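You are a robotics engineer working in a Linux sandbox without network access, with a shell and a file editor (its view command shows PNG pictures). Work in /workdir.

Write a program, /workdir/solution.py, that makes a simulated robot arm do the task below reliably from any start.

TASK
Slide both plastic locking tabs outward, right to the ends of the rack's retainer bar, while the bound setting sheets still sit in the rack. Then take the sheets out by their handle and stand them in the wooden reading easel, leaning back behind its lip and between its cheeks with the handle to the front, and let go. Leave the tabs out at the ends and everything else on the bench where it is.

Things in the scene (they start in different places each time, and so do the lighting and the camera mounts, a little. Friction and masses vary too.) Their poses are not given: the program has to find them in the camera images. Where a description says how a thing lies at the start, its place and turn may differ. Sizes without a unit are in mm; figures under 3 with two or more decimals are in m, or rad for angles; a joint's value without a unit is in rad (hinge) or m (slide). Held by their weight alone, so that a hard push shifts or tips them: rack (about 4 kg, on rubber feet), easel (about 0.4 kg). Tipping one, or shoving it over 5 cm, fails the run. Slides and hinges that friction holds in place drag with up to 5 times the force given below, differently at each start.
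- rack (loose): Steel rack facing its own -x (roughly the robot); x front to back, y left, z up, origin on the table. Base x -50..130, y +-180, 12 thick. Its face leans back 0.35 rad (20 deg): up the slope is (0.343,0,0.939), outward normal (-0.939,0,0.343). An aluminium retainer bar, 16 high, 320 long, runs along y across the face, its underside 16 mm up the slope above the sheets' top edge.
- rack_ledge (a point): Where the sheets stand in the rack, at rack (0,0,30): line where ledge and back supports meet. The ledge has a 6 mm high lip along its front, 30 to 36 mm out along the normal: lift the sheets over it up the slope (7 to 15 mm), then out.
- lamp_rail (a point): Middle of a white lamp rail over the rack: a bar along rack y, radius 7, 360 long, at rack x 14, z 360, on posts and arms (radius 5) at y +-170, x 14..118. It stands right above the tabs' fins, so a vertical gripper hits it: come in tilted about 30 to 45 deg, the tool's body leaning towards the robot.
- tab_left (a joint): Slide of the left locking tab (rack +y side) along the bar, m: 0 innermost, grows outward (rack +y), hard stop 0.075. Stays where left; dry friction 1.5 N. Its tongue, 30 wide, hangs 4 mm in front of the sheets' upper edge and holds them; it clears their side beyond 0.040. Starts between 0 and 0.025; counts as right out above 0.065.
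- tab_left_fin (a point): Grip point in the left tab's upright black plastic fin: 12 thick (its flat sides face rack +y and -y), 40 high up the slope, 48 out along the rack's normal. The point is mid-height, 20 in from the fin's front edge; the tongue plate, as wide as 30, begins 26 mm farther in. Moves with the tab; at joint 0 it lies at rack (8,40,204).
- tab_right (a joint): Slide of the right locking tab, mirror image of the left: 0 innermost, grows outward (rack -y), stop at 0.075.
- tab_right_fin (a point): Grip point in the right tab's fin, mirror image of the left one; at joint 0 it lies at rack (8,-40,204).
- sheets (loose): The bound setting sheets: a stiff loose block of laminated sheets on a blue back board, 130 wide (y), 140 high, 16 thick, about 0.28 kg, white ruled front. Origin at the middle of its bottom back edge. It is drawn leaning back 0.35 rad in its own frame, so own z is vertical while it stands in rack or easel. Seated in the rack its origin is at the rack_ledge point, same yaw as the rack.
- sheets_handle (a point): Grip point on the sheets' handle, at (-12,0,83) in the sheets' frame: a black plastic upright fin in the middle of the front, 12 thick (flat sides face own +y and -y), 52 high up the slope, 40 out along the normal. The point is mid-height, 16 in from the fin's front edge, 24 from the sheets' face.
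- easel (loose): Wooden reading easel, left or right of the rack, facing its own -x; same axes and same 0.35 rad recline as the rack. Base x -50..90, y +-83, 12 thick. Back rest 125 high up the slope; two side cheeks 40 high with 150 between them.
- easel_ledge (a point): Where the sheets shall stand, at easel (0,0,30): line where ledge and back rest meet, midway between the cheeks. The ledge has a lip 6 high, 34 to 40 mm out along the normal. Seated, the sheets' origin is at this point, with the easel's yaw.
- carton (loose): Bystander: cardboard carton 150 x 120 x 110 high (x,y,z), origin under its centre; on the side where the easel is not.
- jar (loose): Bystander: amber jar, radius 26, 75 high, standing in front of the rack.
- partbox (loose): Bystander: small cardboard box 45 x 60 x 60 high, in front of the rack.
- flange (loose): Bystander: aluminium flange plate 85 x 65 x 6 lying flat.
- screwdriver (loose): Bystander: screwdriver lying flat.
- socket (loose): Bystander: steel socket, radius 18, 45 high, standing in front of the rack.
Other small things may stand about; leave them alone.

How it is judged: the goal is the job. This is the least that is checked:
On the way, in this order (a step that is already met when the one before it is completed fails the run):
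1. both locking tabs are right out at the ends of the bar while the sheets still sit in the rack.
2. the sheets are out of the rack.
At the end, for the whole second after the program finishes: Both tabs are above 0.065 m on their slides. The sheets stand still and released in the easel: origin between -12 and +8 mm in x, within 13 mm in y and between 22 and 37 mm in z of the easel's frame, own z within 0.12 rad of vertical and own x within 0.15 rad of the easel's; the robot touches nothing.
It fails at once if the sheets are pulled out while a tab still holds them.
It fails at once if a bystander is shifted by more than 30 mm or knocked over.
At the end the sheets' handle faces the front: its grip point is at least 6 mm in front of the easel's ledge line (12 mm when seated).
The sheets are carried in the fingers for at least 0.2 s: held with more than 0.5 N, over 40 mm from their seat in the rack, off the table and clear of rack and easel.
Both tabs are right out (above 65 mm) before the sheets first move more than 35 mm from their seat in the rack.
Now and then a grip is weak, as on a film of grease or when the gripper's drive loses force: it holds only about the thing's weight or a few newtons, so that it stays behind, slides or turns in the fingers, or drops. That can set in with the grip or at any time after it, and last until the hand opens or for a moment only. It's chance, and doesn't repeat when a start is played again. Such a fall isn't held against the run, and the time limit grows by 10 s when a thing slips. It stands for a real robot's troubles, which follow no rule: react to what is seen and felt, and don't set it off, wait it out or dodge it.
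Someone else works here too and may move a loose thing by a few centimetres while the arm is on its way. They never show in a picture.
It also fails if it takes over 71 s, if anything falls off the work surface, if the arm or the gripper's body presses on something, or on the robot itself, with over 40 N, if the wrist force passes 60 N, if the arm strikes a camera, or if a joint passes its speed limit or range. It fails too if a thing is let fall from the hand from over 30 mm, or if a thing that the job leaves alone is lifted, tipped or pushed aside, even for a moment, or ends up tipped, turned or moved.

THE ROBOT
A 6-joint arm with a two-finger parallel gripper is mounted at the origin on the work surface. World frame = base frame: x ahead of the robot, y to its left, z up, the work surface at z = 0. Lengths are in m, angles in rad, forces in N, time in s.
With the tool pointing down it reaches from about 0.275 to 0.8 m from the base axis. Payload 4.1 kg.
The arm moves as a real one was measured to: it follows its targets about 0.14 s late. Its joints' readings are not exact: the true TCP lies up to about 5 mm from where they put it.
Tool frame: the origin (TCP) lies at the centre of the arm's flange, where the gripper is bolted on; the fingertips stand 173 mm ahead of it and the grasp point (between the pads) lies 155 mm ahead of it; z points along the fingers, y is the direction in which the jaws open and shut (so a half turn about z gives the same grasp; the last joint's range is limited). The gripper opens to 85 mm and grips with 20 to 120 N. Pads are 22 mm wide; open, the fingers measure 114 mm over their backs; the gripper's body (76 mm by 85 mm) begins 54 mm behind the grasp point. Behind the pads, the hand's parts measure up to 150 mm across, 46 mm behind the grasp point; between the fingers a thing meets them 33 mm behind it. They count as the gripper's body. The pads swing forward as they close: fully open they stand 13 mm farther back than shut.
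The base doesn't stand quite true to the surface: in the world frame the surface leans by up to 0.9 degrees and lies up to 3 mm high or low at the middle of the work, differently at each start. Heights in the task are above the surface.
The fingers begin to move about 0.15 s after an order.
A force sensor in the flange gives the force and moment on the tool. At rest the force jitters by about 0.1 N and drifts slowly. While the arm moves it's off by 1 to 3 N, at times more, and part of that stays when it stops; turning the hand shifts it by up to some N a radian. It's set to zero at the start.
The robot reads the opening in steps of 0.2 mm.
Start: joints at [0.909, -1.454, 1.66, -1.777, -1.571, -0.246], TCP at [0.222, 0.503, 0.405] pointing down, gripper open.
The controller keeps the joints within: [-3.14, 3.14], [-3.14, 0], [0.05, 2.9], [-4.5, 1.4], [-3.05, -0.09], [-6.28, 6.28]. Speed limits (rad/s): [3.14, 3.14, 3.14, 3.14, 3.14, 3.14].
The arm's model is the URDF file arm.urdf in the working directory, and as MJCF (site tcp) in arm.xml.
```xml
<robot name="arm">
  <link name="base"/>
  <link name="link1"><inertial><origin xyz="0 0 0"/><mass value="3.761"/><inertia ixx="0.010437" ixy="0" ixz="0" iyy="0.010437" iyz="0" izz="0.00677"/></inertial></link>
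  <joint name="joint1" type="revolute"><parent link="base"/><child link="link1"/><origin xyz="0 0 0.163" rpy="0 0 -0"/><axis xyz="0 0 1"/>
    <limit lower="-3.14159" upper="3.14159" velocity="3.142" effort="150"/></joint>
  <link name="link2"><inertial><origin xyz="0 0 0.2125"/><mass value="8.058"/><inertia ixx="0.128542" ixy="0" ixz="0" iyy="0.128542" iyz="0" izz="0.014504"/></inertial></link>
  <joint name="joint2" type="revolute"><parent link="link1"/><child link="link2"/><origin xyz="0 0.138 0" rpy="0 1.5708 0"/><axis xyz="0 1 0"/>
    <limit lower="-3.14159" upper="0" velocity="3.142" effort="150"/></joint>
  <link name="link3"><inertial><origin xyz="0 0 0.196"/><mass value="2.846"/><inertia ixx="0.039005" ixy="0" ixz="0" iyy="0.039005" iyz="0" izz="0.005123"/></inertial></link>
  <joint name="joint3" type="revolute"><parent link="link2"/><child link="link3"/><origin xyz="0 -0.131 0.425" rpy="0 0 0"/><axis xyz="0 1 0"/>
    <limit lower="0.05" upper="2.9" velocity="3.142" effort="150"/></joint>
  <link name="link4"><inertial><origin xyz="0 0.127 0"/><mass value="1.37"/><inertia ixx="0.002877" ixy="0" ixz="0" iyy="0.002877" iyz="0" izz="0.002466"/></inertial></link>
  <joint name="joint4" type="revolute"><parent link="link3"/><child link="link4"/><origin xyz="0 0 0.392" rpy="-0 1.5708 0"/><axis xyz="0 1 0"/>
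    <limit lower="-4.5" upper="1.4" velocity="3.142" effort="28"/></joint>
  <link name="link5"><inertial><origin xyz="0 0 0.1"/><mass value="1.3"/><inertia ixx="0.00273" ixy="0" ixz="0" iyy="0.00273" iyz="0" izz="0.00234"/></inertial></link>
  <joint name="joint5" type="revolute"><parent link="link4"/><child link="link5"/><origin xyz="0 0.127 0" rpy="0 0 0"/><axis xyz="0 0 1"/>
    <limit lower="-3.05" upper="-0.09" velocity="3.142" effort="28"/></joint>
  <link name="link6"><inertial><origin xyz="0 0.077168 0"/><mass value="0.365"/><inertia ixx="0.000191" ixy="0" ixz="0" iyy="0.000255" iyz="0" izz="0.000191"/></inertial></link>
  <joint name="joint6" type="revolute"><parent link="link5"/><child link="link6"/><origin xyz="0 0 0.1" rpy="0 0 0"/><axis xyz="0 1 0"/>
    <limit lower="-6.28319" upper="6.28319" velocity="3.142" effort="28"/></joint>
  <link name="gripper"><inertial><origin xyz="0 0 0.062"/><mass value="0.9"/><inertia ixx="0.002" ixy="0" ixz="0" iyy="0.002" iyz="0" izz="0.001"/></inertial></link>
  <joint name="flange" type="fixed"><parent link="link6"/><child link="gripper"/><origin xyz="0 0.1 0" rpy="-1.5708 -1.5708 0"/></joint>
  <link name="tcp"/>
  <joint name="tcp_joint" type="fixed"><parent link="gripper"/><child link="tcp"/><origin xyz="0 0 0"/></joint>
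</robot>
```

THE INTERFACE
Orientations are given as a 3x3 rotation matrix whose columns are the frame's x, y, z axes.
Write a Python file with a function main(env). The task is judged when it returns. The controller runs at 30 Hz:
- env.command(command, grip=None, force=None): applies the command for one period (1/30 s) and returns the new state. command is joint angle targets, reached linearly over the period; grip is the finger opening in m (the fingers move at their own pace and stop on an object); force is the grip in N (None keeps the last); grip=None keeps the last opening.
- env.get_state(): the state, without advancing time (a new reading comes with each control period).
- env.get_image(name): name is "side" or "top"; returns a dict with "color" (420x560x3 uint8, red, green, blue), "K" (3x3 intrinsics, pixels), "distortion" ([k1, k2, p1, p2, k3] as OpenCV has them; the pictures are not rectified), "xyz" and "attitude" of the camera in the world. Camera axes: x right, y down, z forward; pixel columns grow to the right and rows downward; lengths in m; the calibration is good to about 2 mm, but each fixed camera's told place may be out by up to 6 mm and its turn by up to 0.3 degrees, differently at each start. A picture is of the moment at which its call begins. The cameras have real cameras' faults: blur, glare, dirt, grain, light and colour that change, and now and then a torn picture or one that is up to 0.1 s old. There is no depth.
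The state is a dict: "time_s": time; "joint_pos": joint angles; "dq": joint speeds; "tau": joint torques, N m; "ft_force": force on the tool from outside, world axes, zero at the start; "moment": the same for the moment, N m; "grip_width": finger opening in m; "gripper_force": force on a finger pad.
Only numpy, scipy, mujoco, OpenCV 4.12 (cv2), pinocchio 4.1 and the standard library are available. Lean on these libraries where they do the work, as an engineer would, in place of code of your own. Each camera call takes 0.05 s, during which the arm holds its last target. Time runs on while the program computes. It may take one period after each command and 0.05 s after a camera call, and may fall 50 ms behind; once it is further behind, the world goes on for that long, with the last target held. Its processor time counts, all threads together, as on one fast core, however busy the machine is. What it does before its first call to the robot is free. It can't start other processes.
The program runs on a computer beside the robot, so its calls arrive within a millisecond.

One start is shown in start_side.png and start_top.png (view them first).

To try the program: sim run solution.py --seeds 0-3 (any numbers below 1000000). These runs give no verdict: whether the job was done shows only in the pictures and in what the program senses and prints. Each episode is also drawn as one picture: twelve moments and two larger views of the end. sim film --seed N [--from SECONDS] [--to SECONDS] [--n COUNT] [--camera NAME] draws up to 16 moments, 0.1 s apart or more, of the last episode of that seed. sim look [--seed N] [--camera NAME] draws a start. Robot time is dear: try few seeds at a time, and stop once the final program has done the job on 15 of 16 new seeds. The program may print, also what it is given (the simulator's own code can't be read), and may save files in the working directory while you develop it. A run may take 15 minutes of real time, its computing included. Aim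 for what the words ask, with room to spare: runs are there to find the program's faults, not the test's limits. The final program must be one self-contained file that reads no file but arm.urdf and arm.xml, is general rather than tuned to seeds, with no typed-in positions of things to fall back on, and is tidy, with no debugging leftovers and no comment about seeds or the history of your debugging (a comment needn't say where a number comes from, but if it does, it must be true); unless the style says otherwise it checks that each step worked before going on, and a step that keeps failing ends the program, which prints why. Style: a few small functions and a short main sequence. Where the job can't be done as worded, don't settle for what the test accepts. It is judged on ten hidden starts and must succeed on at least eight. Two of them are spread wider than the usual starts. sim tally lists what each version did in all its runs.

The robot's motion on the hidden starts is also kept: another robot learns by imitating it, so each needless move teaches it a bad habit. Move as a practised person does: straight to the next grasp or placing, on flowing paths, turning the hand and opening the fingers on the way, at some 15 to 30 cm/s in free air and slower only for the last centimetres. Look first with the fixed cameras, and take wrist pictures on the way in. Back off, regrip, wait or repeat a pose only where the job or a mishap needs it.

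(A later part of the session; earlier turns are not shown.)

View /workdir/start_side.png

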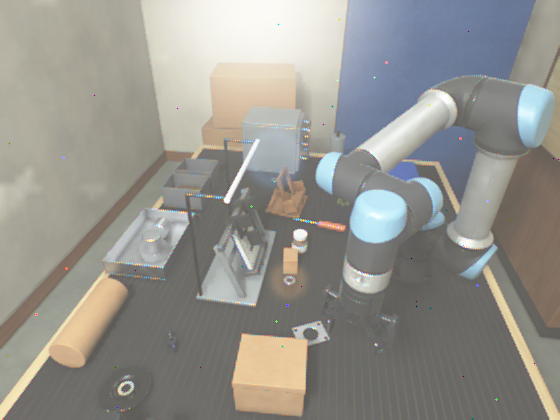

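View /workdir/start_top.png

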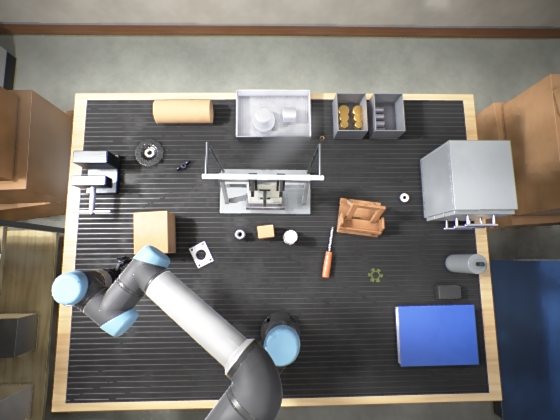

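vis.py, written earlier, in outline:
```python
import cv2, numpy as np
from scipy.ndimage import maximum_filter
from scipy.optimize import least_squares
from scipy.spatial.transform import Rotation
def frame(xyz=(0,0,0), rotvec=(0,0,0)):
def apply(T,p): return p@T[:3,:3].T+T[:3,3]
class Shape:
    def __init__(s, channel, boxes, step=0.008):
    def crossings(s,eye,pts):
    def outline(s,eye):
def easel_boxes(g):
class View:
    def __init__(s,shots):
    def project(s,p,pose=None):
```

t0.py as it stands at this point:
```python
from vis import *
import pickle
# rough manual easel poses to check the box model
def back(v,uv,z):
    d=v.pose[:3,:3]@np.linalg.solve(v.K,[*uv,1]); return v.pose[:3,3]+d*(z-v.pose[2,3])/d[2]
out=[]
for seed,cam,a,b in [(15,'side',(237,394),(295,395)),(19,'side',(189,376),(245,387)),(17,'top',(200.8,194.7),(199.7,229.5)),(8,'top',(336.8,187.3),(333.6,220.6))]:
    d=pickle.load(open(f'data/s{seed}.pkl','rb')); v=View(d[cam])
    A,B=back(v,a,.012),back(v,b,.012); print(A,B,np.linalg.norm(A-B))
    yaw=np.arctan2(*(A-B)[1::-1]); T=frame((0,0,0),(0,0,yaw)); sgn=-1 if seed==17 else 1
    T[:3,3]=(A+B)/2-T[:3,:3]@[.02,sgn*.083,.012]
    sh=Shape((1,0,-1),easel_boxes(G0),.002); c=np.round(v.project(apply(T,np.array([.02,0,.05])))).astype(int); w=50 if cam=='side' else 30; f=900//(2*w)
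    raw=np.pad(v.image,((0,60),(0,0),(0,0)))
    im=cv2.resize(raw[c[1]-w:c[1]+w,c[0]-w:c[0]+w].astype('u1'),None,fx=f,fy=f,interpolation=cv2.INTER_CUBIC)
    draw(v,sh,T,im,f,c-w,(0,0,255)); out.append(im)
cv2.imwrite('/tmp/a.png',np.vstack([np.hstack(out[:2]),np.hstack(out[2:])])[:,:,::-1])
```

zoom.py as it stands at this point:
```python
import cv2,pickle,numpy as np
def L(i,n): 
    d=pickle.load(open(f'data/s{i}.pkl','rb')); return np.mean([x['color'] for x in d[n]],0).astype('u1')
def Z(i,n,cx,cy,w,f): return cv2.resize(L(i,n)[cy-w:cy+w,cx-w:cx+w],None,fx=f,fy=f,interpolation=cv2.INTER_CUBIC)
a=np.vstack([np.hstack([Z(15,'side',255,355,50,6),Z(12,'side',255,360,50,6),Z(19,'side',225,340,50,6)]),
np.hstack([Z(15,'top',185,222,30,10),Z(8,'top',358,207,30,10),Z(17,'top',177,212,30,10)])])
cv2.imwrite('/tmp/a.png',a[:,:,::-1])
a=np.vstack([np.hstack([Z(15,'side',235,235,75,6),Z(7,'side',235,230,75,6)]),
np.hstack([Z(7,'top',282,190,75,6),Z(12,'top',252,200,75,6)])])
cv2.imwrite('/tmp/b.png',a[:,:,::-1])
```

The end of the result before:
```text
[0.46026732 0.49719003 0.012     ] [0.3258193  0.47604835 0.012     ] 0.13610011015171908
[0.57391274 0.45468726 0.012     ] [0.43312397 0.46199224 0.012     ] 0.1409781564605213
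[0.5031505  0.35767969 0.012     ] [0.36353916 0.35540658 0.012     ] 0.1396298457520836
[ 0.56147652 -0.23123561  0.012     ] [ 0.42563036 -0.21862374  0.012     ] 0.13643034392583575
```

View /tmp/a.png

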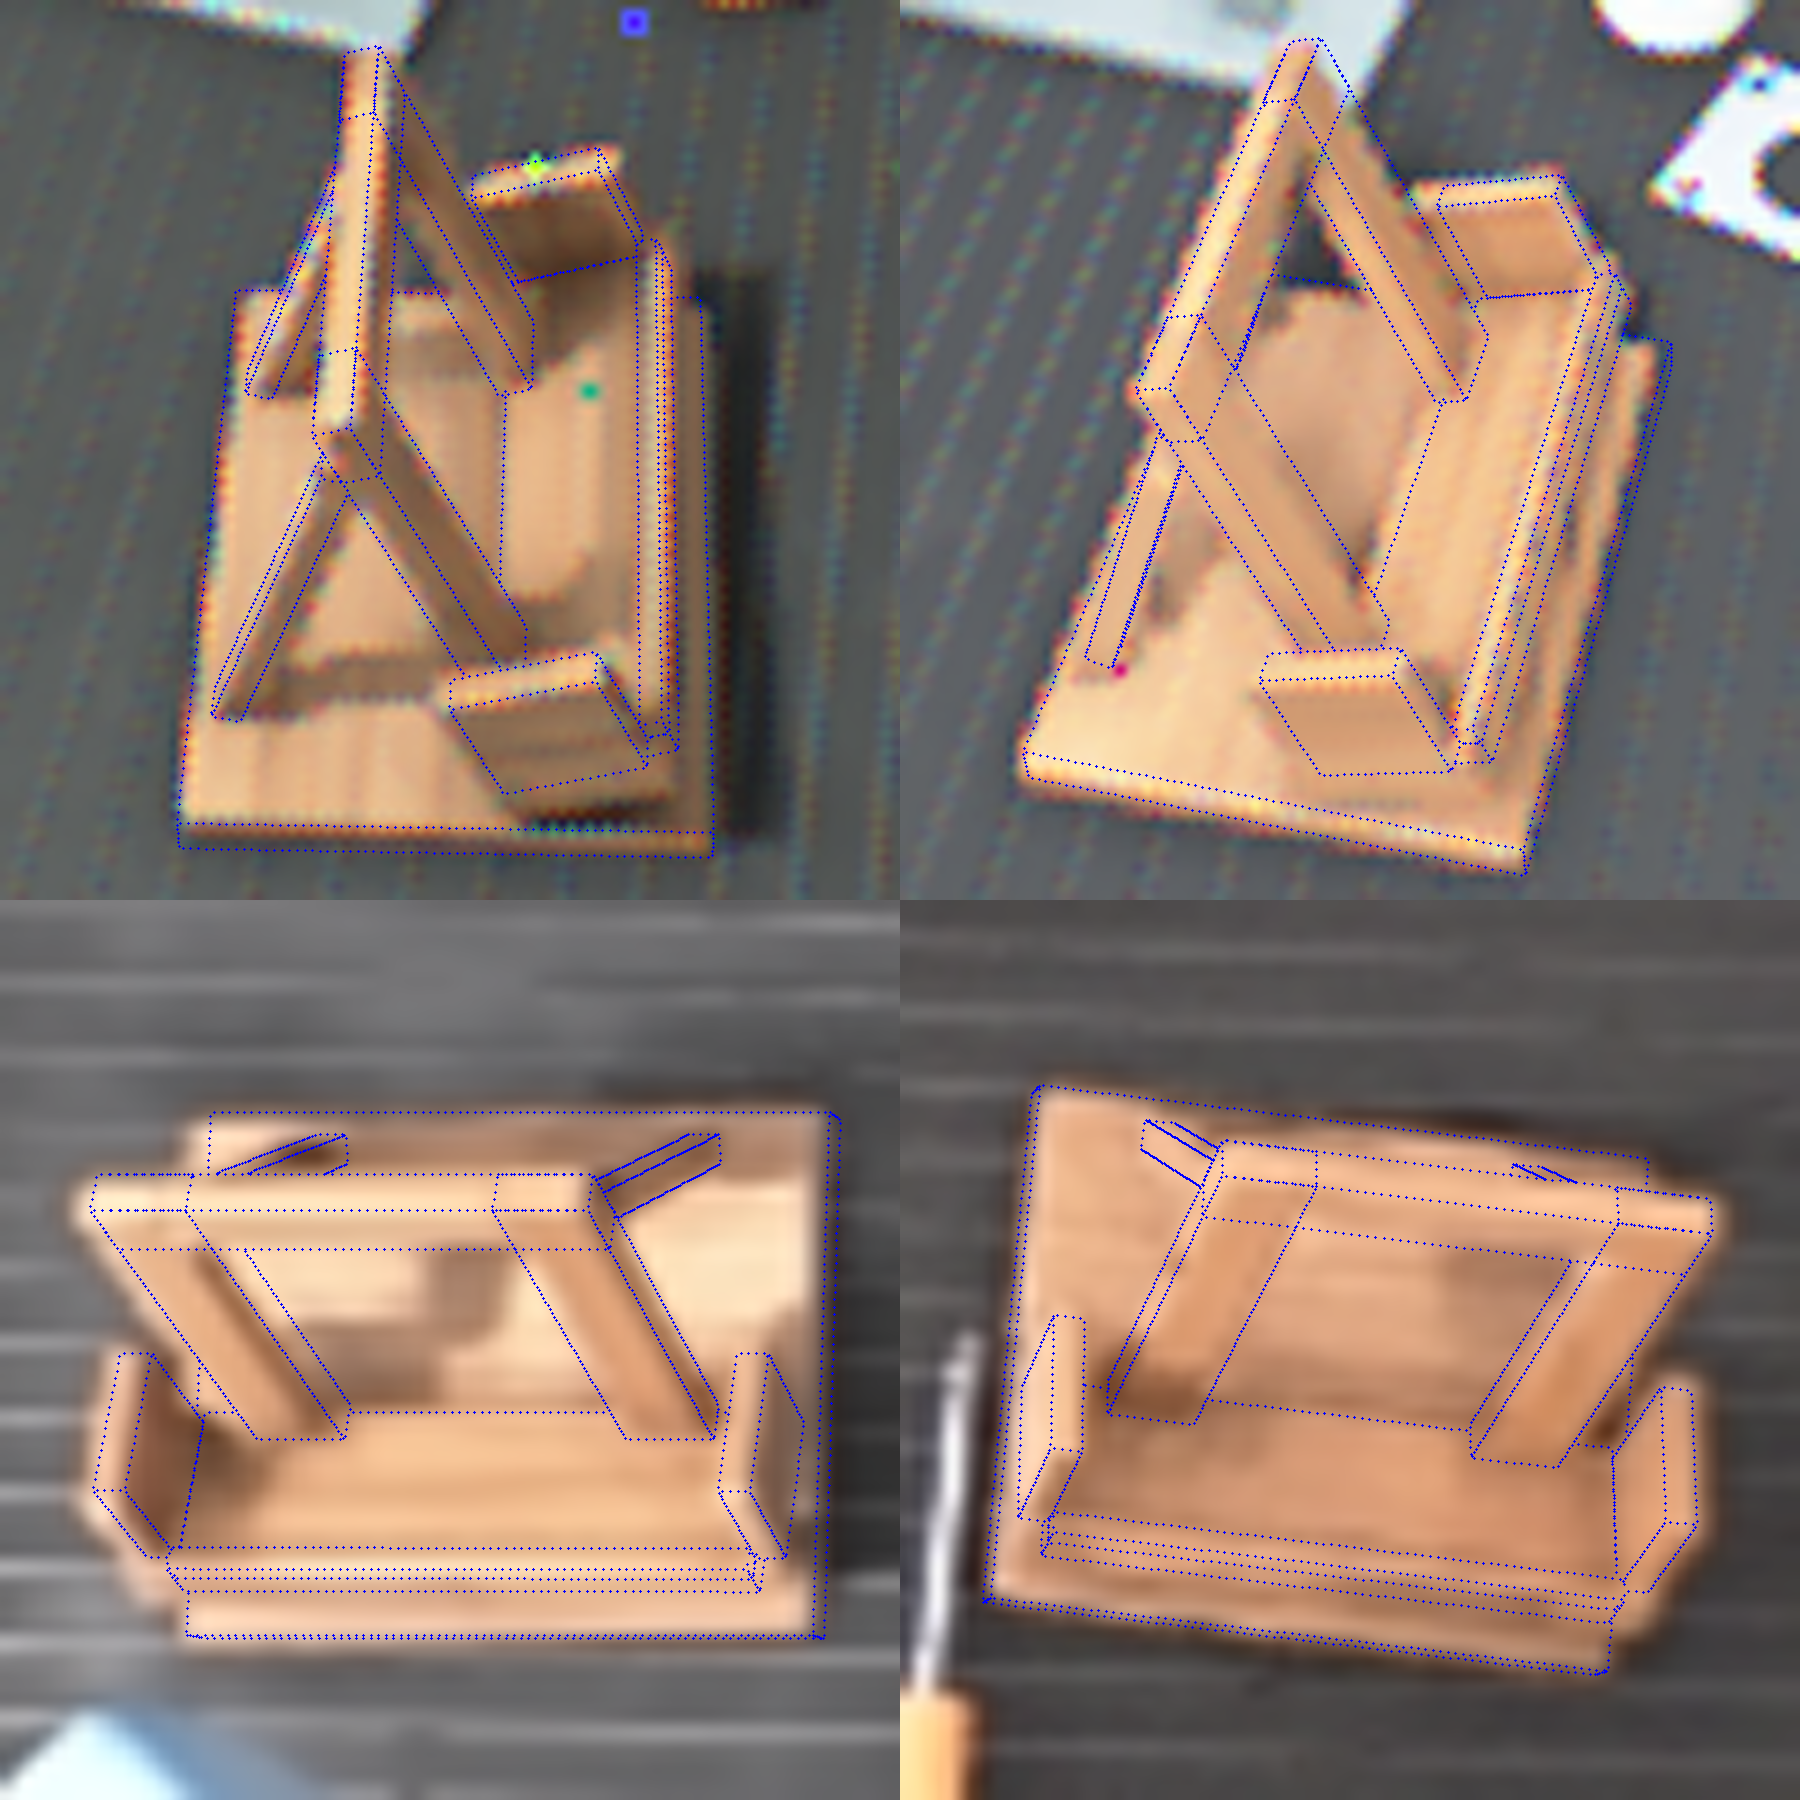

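```bash
cd /workdir; cat > vis.py <<'E'
import cv2
import numpy as np
from numpy.linalg import inv, norm
from scipy.ndimage import maximum_filter

cv2.setNumThreads(1)
MM = 0.001


def frame(xyz=(0, 0, 0), rotvec=(0, 0, 0)):
    T = np.eye(4)
    T[:3, :3] = cv2.Rodrigues(np.array(rotvec, float))[0]
    T[:3, 3] = xyz
    return T


def apply(T, points):
    return points @ T[:3, :3].T + T[:3, 3]


def unit(v):
    return v / (norm(v, axis=-1, keepdims=True) + 1e-12)


FLAT = np.eye(4)
LEAN = frame(rotvec=(0, 0.35, 0))
SLOPE = frame((0, 0, 0.030)) @ LEAN     # on the ledge line: x into the face, z up the slope
GREY, ORANGE = (1 / 3, 1 / 3, 1 / 3), (1, 0, -1)


class Shape:
    """A thing made of boxes (frame, x range, y range, z range in mm, tone), with points along its edges.

    The tone ranks a box against the bench (0) in the shape's colour channel; None only hides others.
    """

    def __init__(self, channel, boxes, step=0.007):
        self.channel = channel
        self.tones = np.array([box[4] for box in boxes] + [0], float)
        to_box, halves, rows = [], [], []
        for T, *ranges, tone in boxes:
            low, high = np.sort(ranges).T * MM
            T, half = T @ frame((low + high) / 2), (high - low) / 2
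            to_box.append(inv(T))
            halves.append(half)
            for k in range(3 if tone is not None else 0):
                count = int(2 * half[k] / step)
                along, a, b = (T[:3, (k + i) % 3] for i in range(3))
                for sa, sb in ((1, 1), (1, -1), (-1, 1), (-1, -1)):
                    middle = T[:3, 3] + sa * a * half[(k + 1) % 3] + sb * b * half[(k + 2) % 3]
                    rows += [[*(middle + ((2 * i + 1) / count - 1) * half[k] * along), *along, *(sa * a), *(sb * b), tone]
                             for i in range(count)]
        self.to_box, self.half, self.rows = np.array(to_box), np.array(halves)[:, :, None], np.array(rows)

    def hits(self, eye, points):
        """Per box, how far along the ray from eye (0) to each point (1) it is met; inf if missed."""
        start = (self.to_box[:, :3, :3] @ eye + self.to_box[:, :3, 3])[:, :, None]
        ray = self.to_box[:, :3, :3] @ (points - eye).T + 1e-12
        a, b = (-self.half - start) / ray, (self.half - start) / ray
        near, far = np.minimum(a, b).max(1), np.maximum(a, b).min(1)
        return np.where(near < far, near, np.inf)

    def outline(self, eye):
        """Edge points seen from eye against another tone, and the direction in which the tone rises."""
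        ray = self.rows[:, :3] - eye
        rows = self.rows[(self.rows[:, 6:9] * ray).sum(1) * (self.rows[:, 9:12] * ray).sum(1) < 0]
        points = rows[:, :3]
        out = unit(np.cross(rows[:, 3:6], points - eye))
        out *= np.sign((out * (rows[:, 6:9] + rows[:, 9:12])).sum(1))[:, None]
        steps = []
        for reach in (0.0005, 0.005):
            hits = np.vstack([self.hits(eye, points + reach * out), np.full(len(points), 9.0)])
            steps.append(np.sign(self.tones[hits.argmin(0)] - rows[:, 12]))
            if len(steps) == 1:
                free = hits.min(0) > 0.997
        keep = free & (steps[0] * steps[1] > 0)
        return points[keep], out[keep] * steps[0][keep, None]


def both_sides(T, x, y, z, tone):
    return [(T, x, y, z, tone), (T, x, np.negative(y), z, tone)]


RACK = Shape(GREY, [
    (FLAT, (-50, 130), (-180, 180), (0, 12), 1),
    (frame((0.014, 0, 0.360), (0, 0.2, 0)), (-6.5, 6.5), (-180, 180), (-6.5, 6.5), 2),
    (SLOPE, (-36, 10), (-75, 75), (-8, 140), None),
    (SLOPE, (-30, 15), (-175, 175), (150, 185), None),
    *both_sides(SLOPE, (-10, 15), (152, 175), (-15, 185), None)], 0.010)
EASEL = Shape(ORANGE, [
    (FLAT, (-50, 90), (-83, 83), (0, 12), 1),
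    (SLOPE, (-40, 8), (-83, 83), (-8, 0), 1),
    (SLOPE, (-40, -34), (-75, 75), (0, 6), 1),
    (SLOPE, (0, 10), (-60, 60), (105, 125), 1),
    *both_sides(SLOPE, (-35, 7), (75, 83), (0, 40), 1),
    *both_sides(SLOPE, (0, 10), (37, 60), (0, 125), 1),
    *both_sides(frame((0.078, 0, 0.012), (0, -0.28, 0)), (-5, 5), (45, 55), (0, 110), 1)])
CARTON = Shape(ORANGE, [(FLAT, (-75, 75), (-60, 60), (0, 110), 1)])


class View:
    """A rectified picture with its camera's pose."""

    def __init__(self, shots):
        shot = shots[0]
        self.K, self.pose = shot["K"], frame(shot["xyz"])
        self.pose[:3, :3] = shot["attitude"]
        self.image = cv2.undistort(np.mean([s["color"] for s in shots], 0, dtype=np.float32), self.K, shot["distortion"])
        self.cache = {}

    def project(self, points):
        p = apply(inv(self.pose), points) @ self.K.T
        return p[..., :2] / p[..., 2:]

    def gradient(self, channel, blur):
        """Picture gradient as complex numbers, scaled by the contrast round about."""
        if (channel, blur) not in self.cache:
            plane = cv2.GaussianBlur(self.image @ np.float32(channel), (0, 0), blur)
            gx, gy = cv2.Sobel(plane, -1, 1, 0, scale=1 / 8), cv2.Sobel(plane, -1, 0, 1, scale=1 / 8)
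            power = gx * gx + gy * gy
            scale = np.sqrt(cv2.blur(power, (21, 21)) + (power if blur > 1 else 0) + 1.0 / blur ** 2)
            self.cache[channel, blur] = cv2.merge([gx / scale, gy / scale])
        return self.cache[channel, blur]

    def edges(self, shape, pose):
        """Visible outline points (world), their pixels and the unit pixel directions of rising tone."""
        points, rise = shape.outline(apply(inv(pose), self.pose[:3, 3]))
        points, rise = apply(pose, points), rise @ pose[:3, :3].T
        pixels = self.project(points)
        return points, pixels, unit(self.project(points + MM * rise) - pixels)


def sample(gradient, pixels, normals):
    pixels = pixels.astype(np.float32)
    g = cv2.remap(gradient, pixels[..., 0], pixels[..., 1], cv2.INTER_LINEAR)
    return g[..., 0] * normals[:, :1] + g[..., 1] * normals[:, 1:]


def search(views, shape, pose, reach, turns, step=0.006, slack=1):
    """Best match of the shape's outline among poses shifted and turned on the bench: (score, pose)."""
    ticks = np.arange(-reach, reach + step / 2, step)
    shifts = np.stack(np.meshgrid(ticks, ticks, [0], indexing="ij"), -1).reshape(-1, 3)
    best = (-1, pose)
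    for turn in turns:
        turned = frame(pose[:3, 3], (0, 0, turn)) @ frame(-pose[:3, 3]) @ pose
        total = 0
        for i, view in enumerate(views):
            points, _, normals = view.edges(shape, turned)
            points, normals = points[::2], normals[::2].astype(np.float32)
            P = (view.K @ inv(view.pose)[:3]).astype(np.float32)
            p = apply(P, points).astype(np.float32).T[:, :, None] + (P[:, :3] @ shifts.T.astype(np.float32))[:, None]
            g = cv2.remap(view.gradient(shape.channel, 1.5), p[0] / p[2], p[1] / p[2], cv2.INTER_LINEAR)
            score = ((normals[:, 0] @ g[..., 0] + normals[:, 1] @ g[..., 1]) / max(len(points), 20)).reshape(len(ticks), -1)
            total = total + (maximum_filter(score, slack) if i else score) / len(views)
        if total.max() > best[0]:
            best = (total.max(), frame(shifts[total.argmax()]) @ turned)
    return best


def match(view, shape, pose, reach):
    """Outline points that have a picture edge within reach pixels: points, normals, offsets, weights."""
    points, pixels, normals = view.edges(shape, pose)
    ticks = np.arange(-reach, reach + 0.1, 0.25)
    profile = sample(view.gradient(shape.channel, 0.8), pixels[:, None] + ticks[:, None] * normals[:, None], normals)
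    peak = (profile * (1 - 0.3 * (ticks / reach) ** 2)).argmax(1)
    near = np.maximum(profile - 0.6 * profile.max(1, keepdims=True), 0) * (abs(ticks - ticks[peak, None]) < 1.3)
    offsets = near @ ticks / (near.sum(1) + 1e-9)
    weights = np.clip(profile.max(1) - 0.4, 0, 1) * (abs(ticks[peak]) < reach)
    return points, pixels, normals, offsets, weights


def twist_rows(view, points, normals, about):
    """Pixel shift along the normals per small shift and turn (in frame `about`) of the points."""
    P = view.K @ inv(view.pose)[:3]
    depth, pixels = apply(P, points)[:, 2:], view.project(points)
    push = (normals @ P[:2, :3] - (normals * pixels).sum(1, keepdims=True) * P[2, :3]) / depth @ about[:3, :3]
    return np.hstack([push, np.cross(apply(inv(about), points), push)])


ON_BENCH = np.array([0.03, 0.03, 0, 0, 0, 0.3])
BENCH_PLAY = np.array([0, 0, 0.002, 0.006, 0.006, 0])
CAMERA_PLAY = np.array([0.003] * 3 + [0.0025] * 3)


def fit(views, shapes, poses, play=ON_BENCH, calibrate=False, reaches=(4, 3, 2, 2)):
    """Refine poses on the picture edges; `calibrate` also frees the bench's lean and the cameras' poses.

    Returns the poses and, per shape and view, the share of the outline that was found.
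    """
    n = len(shapes)
    spread = np.concatenate([play] * n + [BENCH_PLAY * calibrate] + [CAMERA_PLAY * calibrate] * len(views))
    spread = np.append(spread, [0.3] * n * len(views))
    x, poses, shares = np.zeros(len(spread)), list(poses), np.zeros((n, len(views)))
    middle = frame(np.mean([pose[:3, 3] for pose in poses], 0))
    for reach in reaches:
        A, b, w = [], [], []
        for i, shape in enumerate(shapes):
            for j, view in enumerate(views):
                points, pixels, normals, offsets, weights = match(view, shape, poses[i], reach)
                rows = np.zeros((len(points), len(spread)))
                rows[:, 6 * i:6 * i + 6] = twist_rows(view, points, normals, poses[i])
                rows[:, 6 * n:6 * n + 6] = twist_rows(view, points, normals, middle)
                rows[:, 6 * (n + 1 + j):6 * (n + 2 + j)] = -twist_rows(view, points, normals, view.pose)
                rows[:, 6 * (n + 1 + len(views)) + i * len(views) + j] = 1
                A.append(rows * spread), b.append(offsets), w.append(weights)
                shares[i, j] = np.sum((weights > 0.2) & (abs(offsets) < 1)) / max(len(points), 20)
        A, b, w = np.vstack(A), np.concatenate(b), np.concatenate(w)
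        x[6 * (n + 1 + len(views)):] = 0
        step = np.zeros(len(spread))
        for _ in range(6):
            weighted = A.T * (w / (1 + ((b - A @ step) / (0.25 * reach)) ** 2) ** 2)
            step = np.linalg.solve(weighted @ A + np.eye(len(x)), weighted @ b - x)
        x += step
        moves = [frame(d[:3], d[3:]) for d in (step * spread)[:6 * (n + 1 + len(views))].reshape(-1, 6)]
        poses = [middle @ moves[n] @ inv(middle) @ pose @ move for pose, move in zip(poses, moves)]
        for view, move in zip(views, moves[n + 1:]):
            view.pose = view.pose @ move
    fit.x = x*spread
    return poses, shares


def find(views, shape, xs, ys):
    """Candidates from tiles all over the work area, best first."""
    turns = np.arange(-0.6, 0.61, 0.1)
    found = [search(views, shape, frame((x, y, 0)), 0.1, turns, 0.008, 3) for x in xs for y in ys]
    return sorted(found, key=lambda f: -f[0])
E
cat > t1.py <<'E'
from vis import *
import pickle,time,sys
np.set_printoptions(precision=3,suppress=True,linewidth=200)
def xyt(T): return np.array([*T[:3,3],np.arctan2(T[1,0],T[0,0])])
def overlay(v,items,f=3,box=None):
    im=cv2.resize(v.image.astype('u1'),None,fx=f,fy=f,interpolation=cv2.INTER_CUBIC)
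    for sh,T in items:
        p,px,n,o,w=match(v,sh,T,2)
        for u,oo,ww in zip(px,o,w): cv2.circle(im,tuple(np.round((u+.5)*f-.5).astype(int)),1,(0,255,0) if ww>.2 and abs(oo)<1 else (255,0,0),-1)
    x0,y0,x1,y1=box
    return im[y0*f:y1*f,x0*f:x1*f]
if __name__=='__main__':
  out=[]
  for seed in range(20):
    d=pickle.load(open(f'data/s{seed}.pkl','rb')); t=time.process_time()
    V=[View(d['top']),View(d['side'])]
    r=find(V,RACK,(0.45,0.65),(-.2,0,.2)); e=find(V,EASEL,(.4,.6),(-.5,-.3,.3,.5))
    t1=time.process_time()
    (R,E),sh=fit(V,[RACK,EASEL],[r[0][1],e[0][1]],calibrate=True,reaches=(5,4,3,2,2))
    print(seed,np.array([x[0] for x in r[:2]]),np.array([x[0] for x in e[:4]]),xyt(R),xyt(E),sh.ravel(),'%.2f %.2f'%(t1-t,time.process_time()-t1))
    print('     ',(fit.x[14:30]*1000).round(1),fit.x[30:])
    if seed in(1,2,11,15): out.append(np.hstack([overlay(V[0],[(RACK,R),(EASEL,E)],box=(130,120,440,420)),overlay(V[1],[(RACK,R),(EASEL,E)],box=(130,120,360,420))]))
  cv2.imwrite('/tmp/a.png',np.vstack(out[:2])[:,:,::-1]);cv2.imwrite('/tmp/b.png',np.vstack(out[2:])[:,:,::-1])
E
OMP_NUM_THREADS=1 python t1.py
```

View /tmp/b.png

```text
0 [0.689 0.529] [0.803 0.376 0.314 0.26 ] [ 0.483  0.069  0.001 -0.147] [ 0.419 -0.289 -0.001 -0.203] [0.962 0.853 0.99  0.85 ] 0.79 0.06
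      [-0.1  4.7  2.4  0.   0.3  1.5  0.9 -1.4  0.3 -0.7 -1.4 -1.2 -0.8  1.7 -0.8  0.8] [ 0.098  0.348 -0.065  0.029]
1 [0.706 0.403] [0.742 0.704 0.437 0.319] [0.571 0.032 0.    0.134] [ 0.495  0.345  0.001 -0.006] [0.936 0.81  0.785 0.716] 0.72 0.06
      [ 0.7  0.9 10.4  0.   1.3 -0.7  0.4  0.2  1.6 -0.2  0.5  1.8 -0.5 -1.4 -0.6  1.8] [ 0.064  0.203 -0.314  0.158]
2 [0.772 0.755] [0.724 0.451 0.385 0.335] [ 0.491 -0.105  0.    -0.123] [ 0.424 -0.443 -0.002 -0.143] [0.981 0.987 0.946 0.709] 0.73 0.06
      [-0.7  4.5 -4.6  0.   0.1 -0.4  0.8  0.  -0.  -0.5  0.6 -1.8 -1.4  2.5  1.3 -0.2] [ 0.116  0.416 -0.075  0.142]
3 [0.741 0.556] [0.803 0.404 0.382 0.346] [ 0.512 -0.021  0.     0.023] [ 0.459 -0.36   0.     0.008] [0.97  0.852 0.982 0.896] 0.78 0.06
      [ 0.1 -1.7 -9.3  0.   0.  -0.1 -0.1 -0.7 -0.1  0.5  0.1  0.3  0.1 -0.5  0.1 -0.9] [ 0.134  0.459 -0.072  0.098]
4 [0.789 0.447] [0.795 0.387 0.354 0.34 ] [ 0.604  0.001 -0.    -0.126] [ 0.518  0.355  0.    -0.015] [1.    0.799 0.972 0.884] 0.79 0.05
      [ 0.   0.   4.8  0.  -0.3 -1.1  0.6  0.3 -0.2 -1.6  1.2 -0.4  0.   0.1  1.4  2.1] [ 0.105  0.584 -0.114  0.12 ]
5 [0.775 0.522] [0.808 0.522 0.363 0.281] [ 0.532 -0.032  0.    -0.071] [ 0.42  -0.378 -0.001 -0.115] [0.984 0.947 0.964 0.901] 0.76 0.06
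      [-0.5  3.6 -1.   0.   0.4 -0.6  0.6  0.5  0.  -0.6  0.5 -1.  -1.3  1.7  1.1  0. ] [ 0.065  0.252 -0.064  0.133]
6 [0.735 0.47 ] [0.785 0.422 0.335 0.301] [ 0.528 -0.027  0.001 -0.036] [ 0.406 -0.356  0.001  0.147] [0.96  0.974 0.982 0.575] 0.79 0.06
      [ 0.9  4.4  6.7  0.   0.3 -0.5  0.6  1.1 -0.2  1.5  0.5  1.4  0.5  0.  -0.9 -0.6] [ 0.032  0.195 -0.243 -0.147]
7 [0.825 0.449] [0.82  0.395 0.367 0.355] [ 0.484  0.026 -0.    -0.082] [ 0.417  0.36   0.001 -0.091] [0.96  0.96  0.973 0.922] 0.85 0.06
      [ 0.1  3.4 -3.9  0.   0.9 -1.   0.4  0.4  1.   0.5  1.   0.6 -0.8 -0.1  0.6 -0.6] [ 0.04   0.168 -0.096  0.019]
8 [0.82  0.622] [0.778 0.385 0.36  0.33 ] [0.555 0.077 0.001 0.087] [ 0.464 -0.31   0.001 -0.093] [0.984 0.88  0.981 0.882] 0.79 0.09
      [ 0.7  1.1  5.1  0.   1.3  1.1  0.8 -0.8  1.3 -1.6 -1.2  1.2 -0.7 -1.3 -0.2  1.6] [ 0.144  0.292 -0.107  0.005]
9 [0.819 0.431] [0.756 0.32  0.266 0.199] [ 0.593 -0.007 -0.001  0.086] [ 0.445 -0.339  0.    -0.169] [0.989 0.884 0.86  0.828] 1.09 0.07
      [-0.5  0.7  9.2  0.  -0.6  1.7  2.  -1.1 -0.8 -2.  -1.2 -3.2 -1.1  2.9 -0.   2.2] [-0.018  0.438 -0.323 -0.044]
10 [0.826 0.484] [0.786 0.421 0.377 0.283] [ 0.522 -0.023 -0.001 -0.107] [ 0.401  0.362  0.002 -0.073] [0.961 0.98  0.964 0.906] 0.77 0.06
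      [ 0.2  4.6 10.2  0.  -0.6  0.3  0.3  0.1 -0.2 -1.3 -0.3 -0.3  0.5  0.9  0.1  1.8] [ 0.134  0.497 -0.208  0.077]
11 [0.727 0.433] [0.741 0.449 0.386 0.34 ] [ 0.503 -0.007  0.    -0.138] [ 0.488  0.351 -0.001 -0.005] [0.98  0.967 0.72  0.87 ] 1.01 0.06
      [-0.2 -1.8 -3.5  0.  -0.1 -3.1 -0.5  2.3 -0.  -0.3  3.   0.6  0.  -1.   2.8 -0.2] [ 0.03   0.455 -0.205 -0.043]
12 [0.824 0.822] [0.777 0.362 0.281 0.19 ] [ 0.445  0.102  0.001 -0.095] [ 0.416  0.446 -0.     0.014] [0.962 0.861 0.805 0.789] 0.80 0.06
      [ 0.3 -2.8 -6.2  0.   0.3 -0.1 -0.5 -0.6  0.1 -2.4 -0.1  1.1  0.5 -1.5  2.   1.1] [ 0.009  0.441 -0.191  0.002]
13 [0.774 0.452] [0.757 0.606 0.394 0.391] [ 0.583 -0.006 -0.    -0.071] [0.505 0.347 0.001 0.114] [0.985 0.8   0.905 0.899] 0.91 0.07
      [ 0.7  2.5  7.3  0.   1.2  1.9  1.1 -1.6  1.3 -0.2 -2.   0.6 -0.7 -0.1 -2.1  1.2] [ 0.008  0.404 -0.037  0.131]
14 [0.79  0.628] [0.75  0.367 0.366 0.343] [0.517 0.072 0.001 0.111] [ 0.408  0.436 -0.    -0.172] [0.93  0.978 0.94  0.786] 0.93 0.06
      [ 0.3 -0.2 -5.   0.   1.3 -0.9 -0.8  0.5  1.  -0.4  0.6  2.  -0.4 -1.7  1.2 -0.3] [ 0.129  0.237 -0.234  0.108]
15 [0.726 0.5  ] [0.758 0.754 0.446 0.229] [ 0.485  0.046 -0.001 -0.14 ] [0.388 0.401 0.001 0.132] [0.951 0.8   0.793 0.854] 0.97 0.05
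      [ 0.   4.3  1.1  0.   1.   0.7  0.9 -0.3  1.2  0.9 -0.7 -0.3 -1.3  0.7 -1.3 -0.6] [ 0.186  0.591 -0.016  0.013]
16 [0.728 0.555] [0.775 0.394 0.376 0.3  ] [ 0.542 -0.053  0.001 -0.045] [0.421 0.317 0.    0.071] [0.968 0.856 0.876 0.802] 1.08 0.06
      [ 0.8 -3.7  1.6  0.   0.2 -1.9 -0.2  1.5  0.1 -0.1  1.9  2.2  0.8 -2.1  1.4  0.2] [ 0.003  0.34  -0.262 -0.026]
17 [0.732 0.607] [0.745 0.448 0.423 0.363] [ 0.503  0.08   0.001 -0.041] [0.415 0.435 0.002 0.033] [0.961 0.954 0.956 0.803] 0.75 0.06
      [ 1.3  3.3 -1.5  0.   3.1 -1.7  1.   1.2  3.4  0.3  1.5  3.7 -1.6 -2.7  1.  -0.4] [ 0.053  0.33  -0.126  0.108]
18 [0.74  0.433] [0.695 0.262 0.256 0.235] [ 0.489 -0.01   0.    -0.126] [ 0.414  0.318 -0.001  0.089] [0.96  0.828 0.524 0.738] 0.74 0.05
      [-0.3 -0.6 -8.4  0.  -0.4  0.  -0.2 -0.8 -0.3  0.3  0.1 -0.7  0.1  0.3  0.2 -0.7] [-0.051  0.369 -0.136  0.006]
19 [0.769 0.517] [0.785 0.544 0.405 0.374] [ 0.57   0.036  0.    -0.131] [ 0.48   0.383  0.    -0.031] [1.    0.966 0.936 0.939] 0.74 0.06
      [ 0.1  3.  -9.   0.   2.5 -1.1 -0.1 -0.   2.5  0.2  0.8  2.  -2.  -1.5  0.7 -0.8] [ 0.047  0.426 -0.148  0.001]
```

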